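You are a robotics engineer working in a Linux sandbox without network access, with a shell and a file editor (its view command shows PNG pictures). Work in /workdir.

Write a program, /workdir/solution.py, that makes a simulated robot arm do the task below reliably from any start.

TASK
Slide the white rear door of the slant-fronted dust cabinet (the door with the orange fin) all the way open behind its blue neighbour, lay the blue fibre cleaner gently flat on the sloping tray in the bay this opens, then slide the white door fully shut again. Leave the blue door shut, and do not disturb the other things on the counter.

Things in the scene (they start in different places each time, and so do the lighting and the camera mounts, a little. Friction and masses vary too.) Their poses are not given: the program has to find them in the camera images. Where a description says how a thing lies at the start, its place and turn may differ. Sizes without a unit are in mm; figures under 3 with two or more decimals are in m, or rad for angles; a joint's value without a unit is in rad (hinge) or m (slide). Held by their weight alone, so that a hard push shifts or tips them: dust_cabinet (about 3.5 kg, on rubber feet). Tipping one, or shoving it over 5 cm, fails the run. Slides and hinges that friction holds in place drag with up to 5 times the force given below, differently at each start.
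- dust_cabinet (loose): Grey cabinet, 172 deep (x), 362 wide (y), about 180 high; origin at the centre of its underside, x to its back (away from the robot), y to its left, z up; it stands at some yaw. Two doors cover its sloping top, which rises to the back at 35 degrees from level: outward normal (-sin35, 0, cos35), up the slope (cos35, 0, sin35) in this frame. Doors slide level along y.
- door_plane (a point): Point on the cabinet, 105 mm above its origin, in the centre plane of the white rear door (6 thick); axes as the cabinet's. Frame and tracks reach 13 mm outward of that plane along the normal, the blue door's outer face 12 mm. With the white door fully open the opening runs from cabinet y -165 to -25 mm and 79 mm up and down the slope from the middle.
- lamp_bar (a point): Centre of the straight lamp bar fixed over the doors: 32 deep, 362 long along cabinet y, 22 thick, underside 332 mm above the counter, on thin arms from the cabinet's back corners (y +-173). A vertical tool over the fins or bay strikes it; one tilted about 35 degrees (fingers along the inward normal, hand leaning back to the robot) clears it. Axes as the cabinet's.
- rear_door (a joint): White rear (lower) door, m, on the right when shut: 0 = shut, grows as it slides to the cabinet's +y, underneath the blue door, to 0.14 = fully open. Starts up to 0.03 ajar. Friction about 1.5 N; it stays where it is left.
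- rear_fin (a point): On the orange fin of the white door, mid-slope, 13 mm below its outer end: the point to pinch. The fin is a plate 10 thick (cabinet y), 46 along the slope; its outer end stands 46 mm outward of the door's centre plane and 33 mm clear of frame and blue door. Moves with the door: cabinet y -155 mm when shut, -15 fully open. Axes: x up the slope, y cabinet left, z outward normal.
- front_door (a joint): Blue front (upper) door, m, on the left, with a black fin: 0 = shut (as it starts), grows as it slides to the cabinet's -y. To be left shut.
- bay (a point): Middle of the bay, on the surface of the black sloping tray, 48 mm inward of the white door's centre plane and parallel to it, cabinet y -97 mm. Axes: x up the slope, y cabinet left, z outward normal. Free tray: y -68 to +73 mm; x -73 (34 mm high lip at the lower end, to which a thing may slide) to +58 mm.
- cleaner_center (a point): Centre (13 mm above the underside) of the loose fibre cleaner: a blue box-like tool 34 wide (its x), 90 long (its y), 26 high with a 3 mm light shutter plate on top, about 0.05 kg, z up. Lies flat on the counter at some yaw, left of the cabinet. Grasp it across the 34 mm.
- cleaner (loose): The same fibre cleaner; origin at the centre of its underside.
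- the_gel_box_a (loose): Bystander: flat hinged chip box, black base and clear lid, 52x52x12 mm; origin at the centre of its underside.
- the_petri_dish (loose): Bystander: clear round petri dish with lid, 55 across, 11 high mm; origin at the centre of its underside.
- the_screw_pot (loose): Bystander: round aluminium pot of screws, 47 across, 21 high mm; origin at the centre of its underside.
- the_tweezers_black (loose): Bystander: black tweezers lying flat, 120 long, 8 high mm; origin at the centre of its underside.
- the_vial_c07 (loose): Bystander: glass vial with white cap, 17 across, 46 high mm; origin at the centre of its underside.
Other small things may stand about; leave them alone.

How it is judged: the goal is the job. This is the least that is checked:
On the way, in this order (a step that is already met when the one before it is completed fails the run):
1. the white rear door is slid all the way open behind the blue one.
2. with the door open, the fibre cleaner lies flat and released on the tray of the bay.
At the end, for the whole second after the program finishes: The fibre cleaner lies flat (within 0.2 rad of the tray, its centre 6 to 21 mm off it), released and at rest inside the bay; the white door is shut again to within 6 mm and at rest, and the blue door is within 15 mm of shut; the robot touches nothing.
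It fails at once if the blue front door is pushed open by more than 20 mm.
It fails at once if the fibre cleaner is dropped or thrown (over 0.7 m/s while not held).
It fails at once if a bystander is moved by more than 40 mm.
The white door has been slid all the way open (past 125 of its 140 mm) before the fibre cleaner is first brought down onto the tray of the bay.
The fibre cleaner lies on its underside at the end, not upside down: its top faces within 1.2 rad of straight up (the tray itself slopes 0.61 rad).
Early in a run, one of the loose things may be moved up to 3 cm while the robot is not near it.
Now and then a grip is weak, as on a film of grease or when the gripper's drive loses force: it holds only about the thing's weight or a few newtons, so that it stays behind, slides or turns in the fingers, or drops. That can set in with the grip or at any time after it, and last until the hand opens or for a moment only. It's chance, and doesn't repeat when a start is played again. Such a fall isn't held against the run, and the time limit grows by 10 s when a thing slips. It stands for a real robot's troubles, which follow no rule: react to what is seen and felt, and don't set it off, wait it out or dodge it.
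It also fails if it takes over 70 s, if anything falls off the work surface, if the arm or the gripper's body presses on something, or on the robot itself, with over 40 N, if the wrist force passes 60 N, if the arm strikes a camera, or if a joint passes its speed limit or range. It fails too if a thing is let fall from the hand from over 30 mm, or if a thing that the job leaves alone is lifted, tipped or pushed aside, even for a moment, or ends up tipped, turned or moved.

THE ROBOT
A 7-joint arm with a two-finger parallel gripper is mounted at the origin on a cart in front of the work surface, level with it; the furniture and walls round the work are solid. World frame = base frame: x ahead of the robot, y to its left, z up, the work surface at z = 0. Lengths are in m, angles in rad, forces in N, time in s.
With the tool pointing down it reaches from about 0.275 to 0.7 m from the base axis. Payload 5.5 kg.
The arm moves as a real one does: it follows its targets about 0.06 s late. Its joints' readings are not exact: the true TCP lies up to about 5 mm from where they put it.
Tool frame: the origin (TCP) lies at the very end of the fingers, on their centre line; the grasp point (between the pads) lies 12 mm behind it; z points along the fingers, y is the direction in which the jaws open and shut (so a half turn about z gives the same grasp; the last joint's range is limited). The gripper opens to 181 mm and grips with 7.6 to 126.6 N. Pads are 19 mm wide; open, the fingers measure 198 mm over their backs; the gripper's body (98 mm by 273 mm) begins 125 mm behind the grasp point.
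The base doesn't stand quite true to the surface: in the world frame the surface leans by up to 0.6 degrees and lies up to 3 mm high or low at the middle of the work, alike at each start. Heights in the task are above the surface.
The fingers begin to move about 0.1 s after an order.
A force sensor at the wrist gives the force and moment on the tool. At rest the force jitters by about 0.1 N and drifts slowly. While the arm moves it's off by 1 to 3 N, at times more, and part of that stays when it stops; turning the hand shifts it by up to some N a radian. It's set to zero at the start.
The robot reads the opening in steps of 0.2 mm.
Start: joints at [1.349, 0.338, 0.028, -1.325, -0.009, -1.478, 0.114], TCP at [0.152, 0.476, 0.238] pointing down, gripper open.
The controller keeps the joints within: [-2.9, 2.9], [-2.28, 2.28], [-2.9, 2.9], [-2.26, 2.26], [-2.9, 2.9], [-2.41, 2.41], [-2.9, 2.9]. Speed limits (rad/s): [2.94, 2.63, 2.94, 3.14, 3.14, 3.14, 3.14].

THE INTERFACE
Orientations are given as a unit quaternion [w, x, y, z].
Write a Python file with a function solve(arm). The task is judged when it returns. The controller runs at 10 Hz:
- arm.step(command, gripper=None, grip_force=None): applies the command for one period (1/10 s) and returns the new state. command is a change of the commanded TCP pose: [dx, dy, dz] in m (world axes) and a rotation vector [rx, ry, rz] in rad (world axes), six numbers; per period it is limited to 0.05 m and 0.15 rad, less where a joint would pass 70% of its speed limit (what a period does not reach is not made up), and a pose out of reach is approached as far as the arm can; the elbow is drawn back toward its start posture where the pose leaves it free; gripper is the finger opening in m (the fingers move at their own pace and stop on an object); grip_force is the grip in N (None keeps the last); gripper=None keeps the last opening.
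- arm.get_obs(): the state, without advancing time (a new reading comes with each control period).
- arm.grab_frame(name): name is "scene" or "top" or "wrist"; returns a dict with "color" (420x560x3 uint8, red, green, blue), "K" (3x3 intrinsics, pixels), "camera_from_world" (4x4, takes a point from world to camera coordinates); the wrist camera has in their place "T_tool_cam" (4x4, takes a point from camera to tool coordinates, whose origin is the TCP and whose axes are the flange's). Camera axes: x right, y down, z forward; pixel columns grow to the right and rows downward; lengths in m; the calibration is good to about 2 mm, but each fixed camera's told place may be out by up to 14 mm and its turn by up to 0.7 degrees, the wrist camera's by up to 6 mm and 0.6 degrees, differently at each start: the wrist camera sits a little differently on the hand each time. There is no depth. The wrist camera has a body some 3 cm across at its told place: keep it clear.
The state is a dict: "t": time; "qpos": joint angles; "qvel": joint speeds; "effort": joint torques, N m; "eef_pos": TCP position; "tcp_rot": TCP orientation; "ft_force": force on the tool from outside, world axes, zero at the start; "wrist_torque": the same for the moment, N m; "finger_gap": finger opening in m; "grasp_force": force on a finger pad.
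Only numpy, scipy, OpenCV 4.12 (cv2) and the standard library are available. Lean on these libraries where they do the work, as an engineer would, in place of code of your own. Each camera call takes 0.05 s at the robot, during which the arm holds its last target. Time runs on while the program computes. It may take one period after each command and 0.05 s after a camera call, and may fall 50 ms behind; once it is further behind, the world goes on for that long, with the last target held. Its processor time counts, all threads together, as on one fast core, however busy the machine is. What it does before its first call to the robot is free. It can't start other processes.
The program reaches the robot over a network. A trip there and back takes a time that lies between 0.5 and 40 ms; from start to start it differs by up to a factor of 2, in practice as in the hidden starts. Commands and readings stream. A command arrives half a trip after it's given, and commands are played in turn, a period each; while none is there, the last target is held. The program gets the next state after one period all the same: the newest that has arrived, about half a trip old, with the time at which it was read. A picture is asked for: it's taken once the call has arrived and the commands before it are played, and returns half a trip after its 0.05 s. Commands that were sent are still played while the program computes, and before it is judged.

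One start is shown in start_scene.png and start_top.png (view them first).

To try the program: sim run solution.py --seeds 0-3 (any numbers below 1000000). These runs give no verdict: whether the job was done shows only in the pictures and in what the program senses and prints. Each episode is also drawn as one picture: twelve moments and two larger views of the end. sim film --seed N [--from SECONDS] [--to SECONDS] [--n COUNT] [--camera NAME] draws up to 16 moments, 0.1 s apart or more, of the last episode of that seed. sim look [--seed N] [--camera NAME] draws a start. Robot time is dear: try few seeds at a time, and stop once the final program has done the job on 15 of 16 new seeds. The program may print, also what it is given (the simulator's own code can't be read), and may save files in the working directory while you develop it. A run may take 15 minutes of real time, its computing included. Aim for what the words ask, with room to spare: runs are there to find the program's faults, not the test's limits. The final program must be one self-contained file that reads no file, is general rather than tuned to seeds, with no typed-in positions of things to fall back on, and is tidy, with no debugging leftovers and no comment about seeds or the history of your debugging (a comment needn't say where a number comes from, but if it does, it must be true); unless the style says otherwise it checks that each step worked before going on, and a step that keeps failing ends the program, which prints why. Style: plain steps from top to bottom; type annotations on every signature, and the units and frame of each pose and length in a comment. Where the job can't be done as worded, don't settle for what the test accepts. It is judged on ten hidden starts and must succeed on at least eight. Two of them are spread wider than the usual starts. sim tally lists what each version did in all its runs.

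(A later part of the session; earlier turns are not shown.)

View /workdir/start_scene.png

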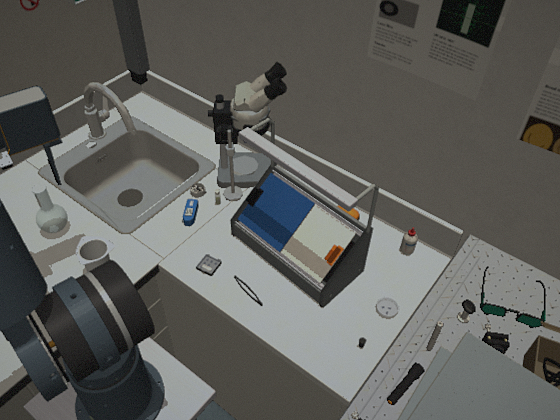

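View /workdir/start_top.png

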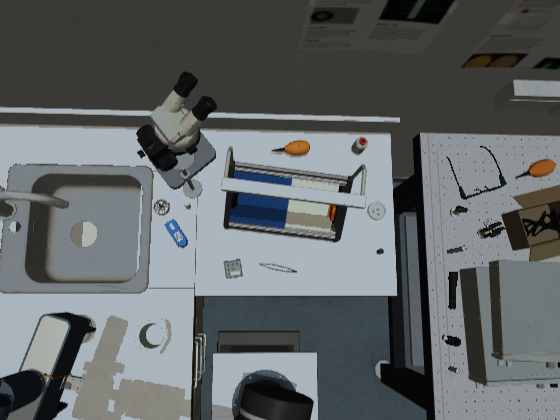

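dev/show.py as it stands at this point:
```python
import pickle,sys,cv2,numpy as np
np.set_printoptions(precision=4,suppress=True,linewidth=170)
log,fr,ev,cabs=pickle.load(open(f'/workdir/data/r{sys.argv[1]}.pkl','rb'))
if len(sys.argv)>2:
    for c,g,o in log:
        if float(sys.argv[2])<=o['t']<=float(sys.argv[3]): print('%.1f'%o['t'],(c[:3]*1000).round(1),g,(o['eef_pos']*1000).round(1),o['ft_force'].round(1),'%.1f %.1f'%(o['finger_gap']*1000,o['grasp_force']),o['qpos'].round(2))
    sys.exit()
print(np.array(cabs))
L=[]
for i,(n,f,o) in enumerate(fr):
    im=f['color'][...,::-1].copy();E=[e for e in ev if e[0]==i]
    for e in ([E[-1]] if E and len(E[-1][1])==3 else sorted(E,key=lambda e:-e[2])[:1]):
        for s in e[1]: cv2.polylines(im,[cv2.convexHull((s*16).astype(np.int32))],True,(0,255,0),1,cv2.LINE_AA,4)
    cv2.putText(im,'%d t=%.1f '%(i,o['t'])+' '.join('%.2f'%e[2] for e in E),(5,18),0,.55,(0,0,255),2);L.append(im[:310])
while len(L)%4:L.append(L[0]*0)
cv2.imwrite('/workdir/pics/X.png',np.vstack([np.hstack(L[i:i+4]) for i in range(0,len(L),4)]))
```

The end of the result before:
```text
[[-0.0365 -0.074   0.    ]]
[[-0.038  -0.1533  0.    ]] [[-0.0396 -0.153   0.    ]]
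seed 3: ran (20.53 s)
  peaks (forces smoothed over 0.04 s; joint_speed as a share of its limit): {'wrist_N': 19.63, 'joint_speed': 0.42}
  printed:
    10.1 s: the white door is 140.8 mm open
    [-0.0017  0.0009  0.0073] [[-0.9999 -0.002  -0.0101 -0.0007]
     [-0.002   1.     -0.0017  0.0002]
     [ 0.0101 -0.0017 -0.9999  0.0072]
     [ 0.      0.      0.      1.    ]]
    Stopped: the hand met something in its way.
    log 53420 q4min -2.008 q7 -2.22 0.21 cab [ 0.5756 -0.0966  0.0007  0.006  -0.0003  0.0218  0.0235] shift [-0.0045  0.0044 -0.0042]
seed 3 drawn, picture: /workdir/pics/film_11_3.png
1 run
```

```bash
cd /workdir; python3 dev/show.py 53420; python3 dev/show.py 53420 4.2 20
```

View /workdir/pics/film_11_3.png

```text
[[ 3.1917  0.5756 -0.0966  0.0007  0.006  -0.0003  0.0218  0.0235]
 [ 4.3583  0.5737 -0.0964  0.0006  0.006  -0.0003  0.0225  0.0239]
 [10.125   0.5711 -0.0923  0.0006  0.006  -0.0003  0.0177  0.1408]]
4.3 [0. 0. 0.] None [ 541.4 -230.3  160.3] [ 0.3 -0.2 -0.1] 36.1 0.0 [-0.3   0.29 -0.31 -1.77  0.61 -0.71 -0.99]
4.5 [ 0.9  0.1 -1.4] None [ 541.9 -228.1  158.3] [-0.6 -0.3  0.4] 36.1 0.0 [-0.3   0.29 -0.3  -1.78  0.61 -0.71 -0.98]
4.6 [ 2.4  0.3 -3.7] None [ 543.  -229.   157.1] [-0.5 -0.3 -0.3] 36.1 0.0 [-0.31  0.29 -0.29 -1.78  0.61 -0.7  -0.98]
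4.7 [ 3.4  0.4 -5.3] None [ 546.2 -229.1  155.5] [-0.1  0.1  0.5] 36.1 0.0 [-0.32  0.3  -0.27 -1.78  0.61 -0.69 -0.98]
4.8 [ 3.9  0.4 -6. ] None [ 549.3 -229.7  150.6] [-0.3  0.1 -0. ] 36.1 0.0 [-0.33  0.3  -0.26 -1.79  0.61 -0.68 -0.98]
4.9 [ 3.9  0.4 -6. ] None [ 552.6 -229.2  142.7] [ 0.   0.1 -0.7] 36.1 0.0 [-0.34  0.32 -0.24 -1.79  0.61 -0.66 -0.99]
5.0 [ 3.4  0.4 -5.3] None [ 556.  -228.2  134.9] [-0.2 -0.1 -0.9] 36.1 0.0 [-0.34  0.33 -0.23 -1.79  0.62 -0.65 -0.99]
5.1 [ 2.4  0.3 -3.7] None [ 559.  -227.6  129.3] [ 0.5 -0.3 -0.5] 36.1 0.0 [-0.35  0.34 -0.22 -1.8   0.62 -0.64 -1.  ]
5.2 [ 0.9  0.1 -1.4] None [ 561.  -227.1  126.3] [ 0.2 -0.5 -0.8] 36.1 0.0 [-0.36  0.34 -0.21 -1.8   0.62 -0.63 -1.  ]
5.3 [0. 0. 0.] 0.0 [ 561.9 -226.7  125.5] [ 0.3 -0.4 -0.1] 36.1 0.0 [-0.36  0.34 -0.2  -1.8   0.62 -0.62 -1.  ]
5.4 [0. 0. 0.] None [ 562.  -226.2  124.6] [ 0.4  0.1 -0.1] 25.7 0.0 [-0.36  0.34 -0.19 -1.8   0.62 -0.62 -0.99]
5.5 [0. 0. 0.] None [ 561.7 -227.   124.1] [ 3.9 -0.2 -4.7] 9.9 20.0 [-0.37  0.34 -0.19 -1.8   0.62 -0.62 -0.99]
5.6 [0. 0. 0.] None [ 561.2 -226.7  124.2] [  4.3  -3.7 -14.2] 9.9 20.0 [-0.37  0.34 -0.18 -1.81  0.61 -0.62 -0.99]
5.7 [-0.  2.  0.] None [ 561.  -226.5  124.2] [  3.4  -5.3 -14.1] 9.9 20.0 [-0.38  0.34 -0.18 -1.81  0.61 -0.62 -0.98]
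5.8 [-0.1  4.   0. ] None [ 560.5 -225.8  124.2] [  4.5  -5.3 -12.7] 9.9 20.0 [-0.38  0.33 -0.17 -1.81  0.6  -0.61 -0.98]
5.9 [-0.1  6.   0. ] None [ 559.7 -223.1  124.2] [  3.6  -5.9 -13.1] 9.9 20.0 [-0.37  0.33 -0.17 -1.82  0.6  -0.6  -0.96]
6.0 [-0.2  8.   0. ] None [ 559.3 -216.9  124.3] [  4.   -5.7 -13.2] 9.9 20.0 [-0.35  0.32 -0.17 -1.84  0.59 -0.59 -0.94]
6.1 [-0.2  9.   0.1] None [ 559.2 -208.3  124.3] [  2.2  -6.  -12.7] 9.9 20.0 [-0.33  0.31 -0.17 -1.85  0.58 -0.58 -0.92]
6.2 [-0.2  9.   0.1] None [ 559.1 -198.2  124.3] [ -1.5  -6.  -10.1] 9.9 20.0 [-0.31  0.3  -0.17 -1.87  0.57 -0.57 -0.9 ]
6.3 [-0.4  9.   0.4] None [ 559.1 -188.   124.4] [-5.7 -4.6 -7.1] 9.9 20.0 [-0.28  0.29 -0.17 -1.88  0.56 -0.55 -0.87]
6.4 [-0.7  9.   0.5] None [ 559.  -177.4  124.5] [-5.8 -4.9 -9.6] 9.9 20.0 [-0.26  0.28 -0.17 -1.9   0.55 -0.54 -0.84]
6.5 [-0.8  9.   0.4] None [ 558.8 -167.2  124.7] [  3.4  -5.3 -20.7] 9.9 20.0 [-0.23  0.27 -0.17 -1.91  0.53 -0.53 -0.81]
6.6 [-0.2  9.  -0.2] None [ 557.9 -158.1  124.7] [  1.   -5.  -18.6] 9.9 20.0 [-0.2   0.26 -0.18 -1.92  0.52 -0.51 -0.78]
6.7 [-0.4  9.  -0.1] None [ 557.8 -149.3  124.7] [  1.1  -4.5 -15.8] 9.9 20.0 [-0.18  0.25 -0.18 -1.94  0.51 -0.5  -0.75]
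6.8 [-0.3  8.7 -0. ] None [ 557.7 -140.5  124.8] [  4.6  -4.6 -17.4] 9.9 20.0 [-0.15  0.25 -0.18 -1.95  0.49 -0.49 -0.71]
6.9 [-0.1  6.1  0. ] None [ 557.4 -131.9  124.8] [  4.1  -4.  -18.3] 9.9 20.0 [-0.12  0.24 -0.19 -1.96  0.48 -0.47 -0.68]
7.0 [-0.1  4.3 -0. ] None [ 557.3 -126.   124.9] [  4.   -4.2 -17.9] 9.9 20.0 [-0.1   0.24 -0.19 -1.97  0.46 -0.47 -0.66]
7.1 [-0.  3. -0.] None [ 557.3 -122.3  124.8] [  2.8  -4.9 -14.8] 9.9 20.0 [-0.09  0.23 -0.19 -1.97  0.45 -0.46 -0.64]
7.2 [-0.   2.1  0. ] None [ 557.2 -119.8  124.9] [  3.   -4.9 -15.1] 9.9 20.0 [-0.08  0.23 -0.19 -1.98  0.45 -0.46 -0.63]
7.3 [-0.   1.5  0. ] None [ 557.2 -118.2  124.9] [  4.8  -4.8 -17. ] 9.9 20.0 [-0.07  0.23 -0.19 -1.98  0.44 -0.45 -0.62]
7.4 [-0.  1.  0.] None [ 557.1 -117.3  124.9] [  5.2  -4.7 -17.5] 9.9 20.0 [-0.07  0.23 -0.19 -1.98  0.44 -0.45 -0.61]
7.5 [ 0.   1.  -0.1] None [ 556.8 -116.9  124.9] [  4.8  -4.9 -17.4] 9.9 20.0 [-0.07  0.23 -0.19 -1.98  0.44 -0.45 -0.61]
7.6 [ 0.  1. -0.] None [ 556.7 -116.5  124.9] [  5.3  -5.  -17.2] 9.9 20.0 [-0.06  0.23 -0.19 -1.99  0.43 -0.45 -0.6 ]
7.7 [ 0.  1. -0.] None [ 556.6 -115.9  124.9] [  5.2  -5.  -17. ] 9.9 20.0 [-0.06  0.23 -0.19 -1.99  0.43 -0.45 -0.6 ]
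7.8 [-0.  1. -0.] None [ 556.4 -115.3  124.9] [  5.1  -4.8 -16.9] 9.9 20.0 [-0.06  0.22 -0.19 -1.99  0.43 -0.44 -0.59]
7.9 [-0.  1. -0.] None [ 556.3 -114.6  124.9] [  5.1  -5.  -16.9] 9.9 20.0 [-0.06  0.22 -0.19 -1.99  0.42 -0.44 -0.59]
8.0 [-0.  1. -0.] None [ 556.2 -113.8  124.9] [  5.2  -4.9 -17. ] 9.9 20.0 [-0.05  0.22 -0.19 -1.99  0.42 -0.44 -0.58]
8.1 [-0.  1. -0.] None [ 556.1 -113.   124.9] [  5.3  -4.9 -16.8] 9.9 20.0 [-0.05  0.22 -0.19 -1.99  0.42 -0.44 -0.58]
8.2 [-0.  1. -0.] None [ 556.1 -112.1  124.9] [  5.1  -4.9 -17.1] 9.9 20.0 [-0.05  0.22 -0.19 -1.99  0.41 -0.44 -0.57]
8.3 [-0.  1. -0.] None [ 556.  -111.3  124.9] [  4.9  -4.7 -16.8] 9.9 20.0 [-0.04  0.22 -0.19 -2.    0.41 -0.44 -0.57]
8.4 [-0.  1.  0.] None [ 556.  -110.3  124.9] [  5.5  -5.  -16.8] 9.9 20.0 [-0.04  0.22 -0.19 -2.    0.41 -0.43 -0.56]
8.5 [-0.  1. -0.] None [ 556.  -109.4  124.9] [  5.5  -4.9 -17. ] 9.9 20.0 [-0.04  0.22 -0.19 -2.    0.41 -0.43 -0.56]
8.6 [ 0.  1. -0.] None [ 556.  -108.4  124.9] [  5.3  -4.8 -16.5] 9.9 20.0 [-0.03  0.22 -0.19 -2.    0.4  -0.43 -0.55]
8.7 [0. 0. 0.] 0.036 [ 556.  -107.6  125. ] [  6.5  -4.2 -17.5] 9.9 20.0 [-0.03  0.22 -0.19 -2.    0.4  -0.43 -0.55]
8.8 [0. 0. 0.] None [ 556.1 -107.7  125.4] [-0.7  0.5 -1. ] 20.3 0.0 [-0.03  0.22 -0.19 -2.    0.4  -0.43 -0.55]
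8.9 [0. 0. 0.] None [ 556.6 -108.   126.4] [ 0.  -0.5 -0.3] 33.6 0.0 [-0.03  0.22 -0.19 -2.    0.4  -0.43 -0.55]
9.0 [0. 0. 0.] None [ 557.3 -107.   127.1] [ 0.3 -0.2 -0.3] 35.8 0.0 [-0.03  0.21 -0.19 -2.    0.4  -0.43 -0.55]
9.1 [-1.7 -0.1  2.4] None [ 557.7 -106.3  127.9] [-0.1 -0.1 -1. ] 36.1 0.0 [-0.03  0.21 -0.19 -2.    0.4  -0.43 -0.54]
9.2 [-4.2 -0.1  6.1] None [ 557.6 -104.4  131.5] [ 1.5 -0.2 -0.4] 36.1 0.0 [-0.02  0.2  -0.19 -2.    0.39 -0.43 -0.53]
9.3 [-5.5 -0.2  7.9] None [ 552.  -102.8  137.7] [-0.1  0.4 -0.9] 36.1 0.0 [-0.01  0.18 -0.2  -2.    0.37 -0.45 -0.52]
9.4 [-5.5 -0.2  7.9] None [ 545.6 -104.9  147.1] [-0.6 -0.4  0.2] 36.1 0.0 [-0.    0.16 -0.22 -2.01  0.35 -0.47 -0.5 ]
9.5 [-4.2 -0.1  6.1] None [ 540.3 -106.1  156. ] [-0.5 -0.7  0.5] 36.1 0.0 [ 0.01  0.14 -0.23 -2.01  0.33 -0.49 -0.49]
9.6 [-1.7 -0.1  2.4] None [ 537.  -106.   161.5] [-0.3 -0.9  1.1] 36.1 0.0 [ 0.01  0.12 -0.23 -2.01  0.32 -0.5  -0.48]
9.7 [0. 0. 0.] None [ 535.6 -106.   162.5] [ 0.  -0.3 -0.4] 36.1 0.0 [ 0.01  0.12 -0.23 -2.01  0.32 -0.51 -0.47]
9.8 [0. 0. 0.] None [ 535.3 -106.   162.3] [ 0.1 -0.2 -0.1] 36.1 0.0 [ 0.01  0.12 -0.23 -2.01  0.32 -0.51 -0.47]
9.9 [-0.5 -0.5 -2. ] None [ 535.  -106.3  161.9] [-0.1  0.   0.1] 36.1 0.0 [ 0.01  0.12 -0.23 -2.01  0.32 -0.51 -0.47]
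10.0 [0. 0. 0.] None [ 534.  -107.8  159.6] [-0.4 -0.7 -0.6] 36.1 0.0 [ 0.01  0.12 -0.23 -2.01  0.32 -0.51 -0.47]
10.1 [0. 0. 0.] None [ 533.8 -107.5  158.4] [-0.1  0.  -0.4] 36.1 0.0 [ 0.01  0.12 -0.23 -2.01  0.32 -0.51 -0.47]
10.3 [-5.8  2.6 -1.2] None [ 531.8 -107.5  157.1] [ 0.7 -2.1  0.8] 36.1 0.0 [ 0.01  0.12 -0.23 -2.01  0.31 -0.51 -0.46]
10.4 [-15.2   6.9  -3.3] None [ 520.3 -102.6  151.1] [ 1.1  0.  -0.2] 36.1 0.0 [ 0.02  0.12 -0.23 -2.01  0.26 -0.54 -0.41]
10.5 [-21.5   9.7  -4.6] None [498.7 -93.5 142.9] [-1.8 -0.4 -0.4] 36.1 0.0 [ 0.06  0.12 -0.23 -2.    0.2  -0.61 -0.32]
10.6 [-24.7  11.1  -5.3] None [476.2 -83.8 139.1] [ 0.3 -0.2 -0.4] 36.1 0.0 [ 0.1   0.12 -0.24 -1.99  0.14 -0.69 -0.23]
10.7 [-24.7  11.1  -5.3] None [451.7 -75.4 136.7] [-0.4 -0.7  0.3] 36.1 0.0 [ 0.13  0.12 -0.23 -1.97  0.09 -0.78 -0.16]
10.8 [-21.5   9.7  -4.6] None [429.1 -64.7 134. ] [-0.9  0.5 -0.3] 36.1 0.0 [ 0.16  0.13 -0.22 -1.95  0.06 -0.87 -0.11]
10.9 [-15.2   6.9  -3.3] None [410.1 -55.2 130. ] [-0.3  0.4 -1.1] 36.1 0.0 [ 0.17  0.14 -0.21 -1.93  0.05 -0.93 -0.07]
11.0 [-5.8  2.6 -1.2] None [397.7 -49.5 126.7] [-0.3  0.2 -0.7] 36.1 0.0 [ 0.18  0.15 -0.2  -1.92  0.05 -0.97 -0.05]
11.1 [0. 0. 0.] 0.054 [395.2 -47.7 126.2] [-0.4  0.1 -0.8] 36.1 0.0 [ 0.18  0.16 -0.19 -1.92  0.05 -0.98 -0.05]
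11.2 [-0.   0.6 -0.1] None [396.6 -47.8 127. ] [ 0.2  0.1 -0.1] 46.2 0.0 [ 0.18  0.16 -0.19 -1.91  0.04 -0.98 -0.05]
11.3 [-0.   1.7 -0.4] None [397.2 -46.9 127.2] [-0.6 -0.6 -0.6] 53.1 0.0 [ 0.18  0.16 -0.19 -1.91  0.04 -0.98 -0.05]
11.4 [-0.   2.8 -0.6] None [398.  -44.1 127.1] [-0.1 -0.7 -0.6] 53.8 0.0 [ 0.18  0.16 -0.19 -1.91  0.04 -0.98 -0.07]
11.5 [-0.1  3.8 -0.8] None [399.4 -40.4 127.6] [-0.6 -0.5 -0.4] 54.1 0.0 [ 0.18  0.15 -0.18 -1.91  0.04 -0.98 -0.1 ]
11.6 [-0.1  4.7 -1. ] None [401.1 -36.  128.4] [-0.8 -0.5 -0.4] 54.1 0.0 [ 0.19  0.15 -0.17 -1.91  0.04 -0.98 -0.13]
11.7 [-0.1  5.6 -1.2] None [402.5 -30.9 128.3] [ 0.4 -0.  -0.1] 54.1 0.0 [ 0.19  0.15 -0.16 -1.92  0.04 -0.98 -0.18]
11.8 [-0.1  6.4 -1.3] None [402.1 -25.  126.9] [-0.8 -0.3 -0.6] 54.1 0.0 [ 0.19  0.15 -0.15 -1.92  0.04 -0.98 -0.23]
11.9 [-0.1  7.2 -1.5] None [401.9 -18.3 125.5] [ 0.9 -0.2 -0.1] 54.1 0.0 [ 0.19  0.15 -0.14 -1.93  0.04 -0.98 -0.28]
12.0 [-0.1  7.8 -1.6] None [401.8 -10.9 124. ] [ 0.2  0.2 -0.9] 54.1 0.0 [ 0.2   0.15 -0.13 -1.93  0.04 -0.97 -0.35]
12.1 [-0.1  8.4 -1.7] None [401.7  -2.8 122.3] [ 0.2 -0.3 -0.5] 54.1 0.0 [ 0.2   0.14 -0.11 -1.93  0.04 -0.97 -0.41]
12.2 [-0.2  9.  -1.8] None [401.6   5.9 120.7] [-0.3 -0.9  0.2] 54.1 0.0 [ 0.21  0.14 -0.1  -1.94  0.04 -0.97 -0.49]
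12.3 [-0.2  9.4 -1.9] None [401.7  15.1 119.2] [-0.6 -0.2  0.5] 54.1 0.0 [ 0.22  0.14 -0.08 -1.94  0.04 -0.97 -0.56]
12.4 [-0.2  9.8 -2. ] None [401.9  24.8 118. ] [-0.1  0.6 -0. ] 54.1 0.0 [ 0.22  0.14 -0.07 -1.94  0.04 -0.96 -0.64]
12.5 [-0.2 10.2 -2.1] None [402.2  34.9 117. ] [ 0.6 -0.4  0. ] 54.1 0.0 [ 0.23  0.14 -0.05 -1.95  0.04 -0.96 -0.73]
12.6 [-0.2 10.4 -2.1] None [402.4  45.3 115.5] [-0.4  0.1 -0.8] 54.1 0.0 [ 0.24  0.15 -0.03 -1.95  0.04 -0.96 -0.81]
12.7 [-0.2 10.6 -2.2] None [402.2  55.9 113.4] [-0.1  0.4  0.3] 54.1 0.0 [ 0.25  0.15 -0.02 -1.95  0.04 -0.96 -0.9 ]
12.8 [-0.2 10.8 -2.2] None [401.4  66.5 110.8] [ 0.3 -0.2  0.1] 54.1 0.0 [ 0.26  0.16  0.   -1.95  0.04 -0.96 -0.99]
12.9 [-0.2 10.8 -2.2] None [400.2  77.1 108. ] [ 1.1 -0.4 -0.8] 54.1 0.0 [ 0.27  0.16  0.02 -1.95  0.03 -0.96 -1.08]
13.0 [-0.2 10.8 -2.2] None [398.5  87.5 104.9] [0.3 0.2 0.2] 54.1 0.0 [ 0.28  0.17  0.04 -1.95  0.03 -0.96 -1.16]
13.1 [-0.2 10.8 -2.2] None [396.4  97.7 101.6] [-0.3  0.1  0.1] 54.1 0.0 [ 0.29  0.18  0.05 -1.95  0.02 -0.96 -1.25]
13.2 [-0.2 10.6 -2.2] None [395.5 108.1  98.9] [ 0.  -0.2 -1. ] 54.1 0.0 [ 0.3   0.19  0.07 -1.95  0.02 -0.96 -1.33]
13.3 [-0.2 10.4 -2.1] None [396.1 118.9  96.9] [-1.2 -1.1 -0.3] 54.1 0.0 [ 0.32  0.2   0.09 -1.94  0.01 -0.96 -1.42]
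13.4 [-0.2 10.2 -2.1] None [396.5 129.5  94.8] [-0.5 -0.5 -0. ] 54.1 0.0 [ 0.33  0.2   0.1  -1.93  0.   -0.96 -1.5 ]
13.5 [-0.2  9.8 -2. ] None [397.  139.9  92.8] [ 1.   0.4 -0.6] 54.1 0.0 [ 0.34  0.21  0.12 -1.93 -0.   -0.96 -1.58]
13.6 [-0.2  9.4 -1.9] None [397.3 149.9  90.8] [-0.2 -0.7 -2.2] 54.1 0.0 [ 0.35  0.22  0.13 -1.92 -0.01 -0.96 -1.65]
13.7 [-0.2  9.  -1.8] None [397.  159.2  88.9] [-0.8 -0.5 -0.2] 54.1 0.0 [ 0.36  0.23  0.15 -1.92 -0.02 -0.96 -1.72]
13.8 [-0.1  8.4 -1.7] None [396.9 168.   87.1] [-0.4 -0.9  0.9] 54.1 0.0 [ 0.37  0.24  0.16 -1.91 -0.03 -0.96 -1.79]
13.9 [-0.1  7.8 -1.6] None [396.7 176.3  85.4] [-0.7 -0.9 -0.4] 54.1 0.0 [ 0.39  0.25  0.17 -1.9  -0.03 -0.97 -1.85]
14.0 [-0.1  7.2 -1.5] None [396.5 183.9  83.8] [-0.8  0.  -0. ] 54.1 0.0 [ 0.4   0.26  0.18 -1.89 -0.04 -0.97 -1.91]
14.1 [-0.1  6.4 -1.3] None [396.4 190.9  82.4] [-1.1 -0.  -0.4] 54.1 0.0 [ 0.41  0.27  0.18 -1.89 -0.05 -0.97 -1.97]
14.2 [-0.1  5.6 -1.2] None [396.3 197.2  81.1] [-0.  -0.3 -0.6] 54.1 0.0 [ 0.42  0.28  0.19 -1.88 -0.05 -0.97 -2.02]
14.3 [-0.1  4.7 -1. ] None [396.2 202.5  80. ] [ 0.2  0.5 -0.4] 54.1 0.0 [ 0.43  0.28  0.19 -1.87 -0.06 -0.97 -2.06]
14.4 [-0.1  3.8 -0.8] None [396.  207.1  79.1] [-0.3 -0.4  0.1] 54.1 0.0 [ 0.44  0.29  0.19 -1.87 -0.06 -0.98 -2.09]
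14.5 [-0.   2.8 -0.6] None [395.6 211.4  78.3] [ 0.   0.2 -0.4] 54.1 0.0 [ 0.45  0.3   0.19 -1.86 -0.06 -0.98 -2.12]
14.6 [-0.   1.7 -0.4] None [394.9 215.7  77.3] [-0.4  0.3 -0.2] 54.1 0.0 [ 0.46  0.3   0.19 -1.86 -0.06 -0.98 -2.14]
14.7 [-0.   0.6 -0.1] None [395.  216.4  76.4] [-0.5  0.5 -0.7] 54.1 0.0 [ 0.47  0.31  0.18 -1.85 -0.06 -0.98 -2.16]
14.8 [9.2 3.2 0. ] None [397.4 214.8  76.6] [-2.4 -1.4 -0.6] 54.1 0.0 [ 0.48  0.31  0.17 -1.84 -0.06 -0.98 -2.16]
14.9 [21.9  7.7  0.1] None [409.6 220.3  78.3] [-3.6 -1.1  0.1] 54.1 0.0 [ 0.48  0.34  0.17 -1.8  -0.06 -1.   -2.17]
15.0 [26.1  9.2  0.1] None [434.1 228.3  79.1] [-0.9 -0.3 -0.4] 54.1 0.0 [ 0.47  0.39  0.17 -1.73 -0.07 -1.03 -2.18]
15.1 [21.9  7.7  0.1] None [460.3 236.2  77.4] [ 0.6 -0.4  0. ] 54.1 0.0 [ 0.45  0.44  0.17 -1.64 -0.09 -1.06 -2.18]
15.2 [9.2 3.2 0. ] None [478.7 243.5  74.6] [2.9 1.2 0. ] 54.1 0.0 [ 0.44  0.49  0.18 -1.57 -0.09 -1.08 -2.19]
15.3 [0. 0. 0.] None [484.  245.9  72.8] [ 1.1  0.5 -0.7] 54.1 0.0 [ 0.44  0.5   0.18 -1.55 -0.09 -1.09 -2.19]
15.4 [0. 0. 0.] None [484.1 245.7  73.6] [-0.   0.4 -0.6] 54.1 0.0 [ 0.44  0.5   0.18 -1.55 -0.09 -1.09 -2.19]
15.5 [-0.2 -0.3  3.2] None [483.9 243.9  75.6] [ 0.2  0.1 -0.5] 54.1 0.0 [ 0.45  0.5   0.17 -1.55 -0.09 -1.1  -2.2 ]
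15.6 [0. 0. 0.] None [482.5 242.5  78.2] [-0.7 -0.6 -0.2] 54.1 0.0 [ 0.45  0.5   0.17 -1.55 -0.09 -1.1  -2.2 ]
15.7 [0. 0. 0.] None [483.5 243.4  79.7] [ 0.4 -0.  -0. ] 54.1 0.0 [ 0.45  0.49  0.16 -1.55 -0.08 -1.1  -2.2 ]
15.8 [ 0.4  1.5 -1.7] None [484.2 244.8  80.8] [-0.  -0.4  0. ] 54.1 0.0 [ 0.46  0.49  0.15 -1.54 -0.08 -1.1  -2.21]
15.9 [0. 0. 0.] None [485.1 246.9  80.8] [ 0.1 -0.  -0.1] 54.1 0.0 [ 0.46  0.5   0.15 -1.54 -0.08 -1.1  -2.21]
16.0 [0. 0. 0.] None [484.3 246.8  79.2] [-0.1 -0.4 -0.7] 54.1 0.0 [ 0.47  0.5   0.15 -1.54 -0.07 -1.1  -2.21]
16.2 [ 0.5  1.3 -0.2] None [484.1 246.4  78. ] [-0.3 -0.3 -0.6] 54.1 0.0 [ 0.47  0.51  0.14 -1.53 -0.07 -1.1  -2.21]
16.3 [ 1.   2.8 -0.5] None [484.6 248.4  77.9] [-0.3 -0.3  0.4] 54.1 0.0 [ 0.47  0.51  0.14 -1.53 -0.07 -1.1  -2.21]
16.4 [ 1.   2.8 -0.5] None [485.9 251.3  77.2] [-0.3 -0.6 -0.1] 54.1 0.0 [ 0.48  0.52  0.13 -1.52 -0.07 -1.11 -2.2 ]
16.5 [ 0.5  1.3 -0.2] None [486.5 254.   76.1] [-0.3  0.1 -0.2] 54.1 0.0 [ 0.49  0.52  0.13 -1.51 -0.06 -1.11 -2.19]
16.6 [0. 0. 0.] None [486.4 254.9  75.5] [-0.4  0.1 -0.6] 54.1 0.0 [ 0.49  0.53  0.12 -1.51 -0.06 -1.11 -2.19]
16.7 [0. 0. 0.] None [486.4 254.5  75.7] [-0.5 -0.2 -0.3] 54.1 0.0 [ 0.49  0.53  0.12 -1.51 -0.06 -1.11 -2.19]
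16.8 [ 0.   0.  -1.1] None [486.6 254.1  76.1] [-0.2 -0.2 -0.3] 54.1 0.0 [ 0.5   0.53  0.12 -1.51 -0.06 -1.11 -2.19]
16.9 [ 0.   0.  -3.1] None [485.8 253.9  75.2] [-1.4  0.   0.1] 54.1 0.0 [ 0.5   0.53  0.11 -1.51 -0.06 -1.11 -2.19]
17.0 [ 0.   0.1 -4.7] None [488.1 255.1  72.5] [ 0.  -0.4  0.2] 54.1 0.0 [ 0.5   0.53  0.11 -1.51 -0.06 -1.1  -2.19]
17.1 [ 0.   0.1 -6. ] None [490.3 256.6  68. ] [0.6 0.2 0.3] 54.1 0.0 [ 0.5   0.54  0.1  -1.51 -0.05 -1.08 -2.19]
17.2 [ 0.   0.1 -6.9] None [488.9 255.9  60.4] [ 0.2 -0.3 -0.4] 54.1 0.0 [ 0.51  0.55  0.1  -1.52 -0.05 -1.07 -2.2 ]
17.3 [ 0.   0.1 -7.4] None [487.7 255.2  52.3] [-0.1 -0.7 -0.5] 54.1 0.0 [ 0.51  0.56  0.09 -1.53 -0.05 -1.05 -2.2 ]
17.4 [ 0.   0.1 -7.6] None [487.4 255.1  44.4] [-0.6 -0.5 -0.5] 54.1 0.0 [ 0.51  0.57  0.09 -1.54 -0.05 -1.03 -2.2 ]
17.5 [ 0.   0.1 -7.4] None [487.2 255.   36.7] [-0.5 -0.1 -0.7] 54.1 0.0 [ 0.52  0.58  0.09 -1.54 -0.05 -1.02 -2.2 ]
17.6 [ 0.   0.1 -6.9] None [487.1 255.   29.3] [-0.6 -0.3 -0.4] 54.1 0.0 [ 0.52  0.59  0.08 -1.55 -0.05 -1.   -2.2 ]
17.7 [ 0.   0.1 -6. ] None [487.  255.   22.5] [ 0.5 -0.2  0.1] 54.1 0.0 [ 0.52  0.6   0.08 -1.56 -0.05 -0.98 -2.2 ]
17.8 [ 0.   0.1 -4.7] None [486.9 255.   16.9] [-0.5  0.6 -0.9] 54.1 0.0 [ 0.52  0.61  0.08 -1.56 -0.04 -0.97 -2.2 ]
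17.9 [ 0.   0.  -3.1] None [486.9 255.   12.7] [ 0.   0.1 -0.4] 54.1 0.0 [ 0.53  0.61  0.07 -1.56 -0.04 -0.96 -2.2 ]
18.0 [ 0.   0.  -1.1] None [486.9 255.   10.2] [-0.3 -0.4 -0.4] 54.1 0.0 [ 0.53  0.62  0.07 -1.57 -0.04 -0.96 -2.21]
18.1 [0. 0. 0.] None [486.8 254.9   9.6] [-0.3 -0.3 -0.3] 54.1 0.0 [ 0.53  0.62  0.07 -1.57 -0.04 -0.96 -2.21]
18.2 [0. 0. 0.] None [486.6 254.8   9.7] [ 0.1 -0.3  0. ] 54.1 0.0 [ 0.53  0.62  0.06 -1.57 -0.04 -0.96 -2.21]
18.3 [0. 0. 0.] 0.0 [486.4 254.6   9.8] [ 0.1 -0.2  0. ] 54.1 0.0 [ 0.53  0.62  0.06 -1.57 -0.04 -0.96 -2.21]
18.4 [0. 0. 0.] None [486.  254.4   9.6] [-0.1 -0.4 -0.2] 43.7 0.0 [ 0.53  0.62  0.06 -1.57 -0.04 -0.96 -2.21]
18.5 [0. 0. 0.] None [485.7 254.2   9.3] [ 1.9  3.7 20.5] 33.8 30.0 [ 0.54  0.62  0.06 -1.57 -0.03 -0.95 -2.21]
18.6 [0. 0. 0.] None [485.5 254.    9.4] [2.  0.9 8.4] 33.8 30.0 [ 0.54  0.62  0.06 -1.57 -0.03 -0.96 -2.21]
18.8 [-0.  -0.   3.7] None [485.4 253.9   9.4] [-0.7 -1.6  2.3] 33.8 30.0 [ 0.54  0.62  0.05 -1.56 -0.03 -0.96 -2.21]
18.9 [-0.  -0.1  9.6] None [483.2 252.8  11.1] [-0.4 -0.4 -2.6] 33.8 30.0 [ 0.54  0.62  0.05 -1.56 -0.03 -0.97 -2.21]
19.0 [ 0.   0.1 -9.6] None [485.  253.7  17.5] [-0.6 -0.2  2.3] 33.8 30.0 [ 0.54  0.61  0.05 -1.55 -0.03 -0.98 -2.22]
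19.1 [ 0.   0.  -3.7] None [490.1 256.9  16.1] [ 0.6  0.3 -0.6] 33.8 30.0 [ 0.54  0.62  0.05 -1.55 -0.03 -0.96 -2.22]
```

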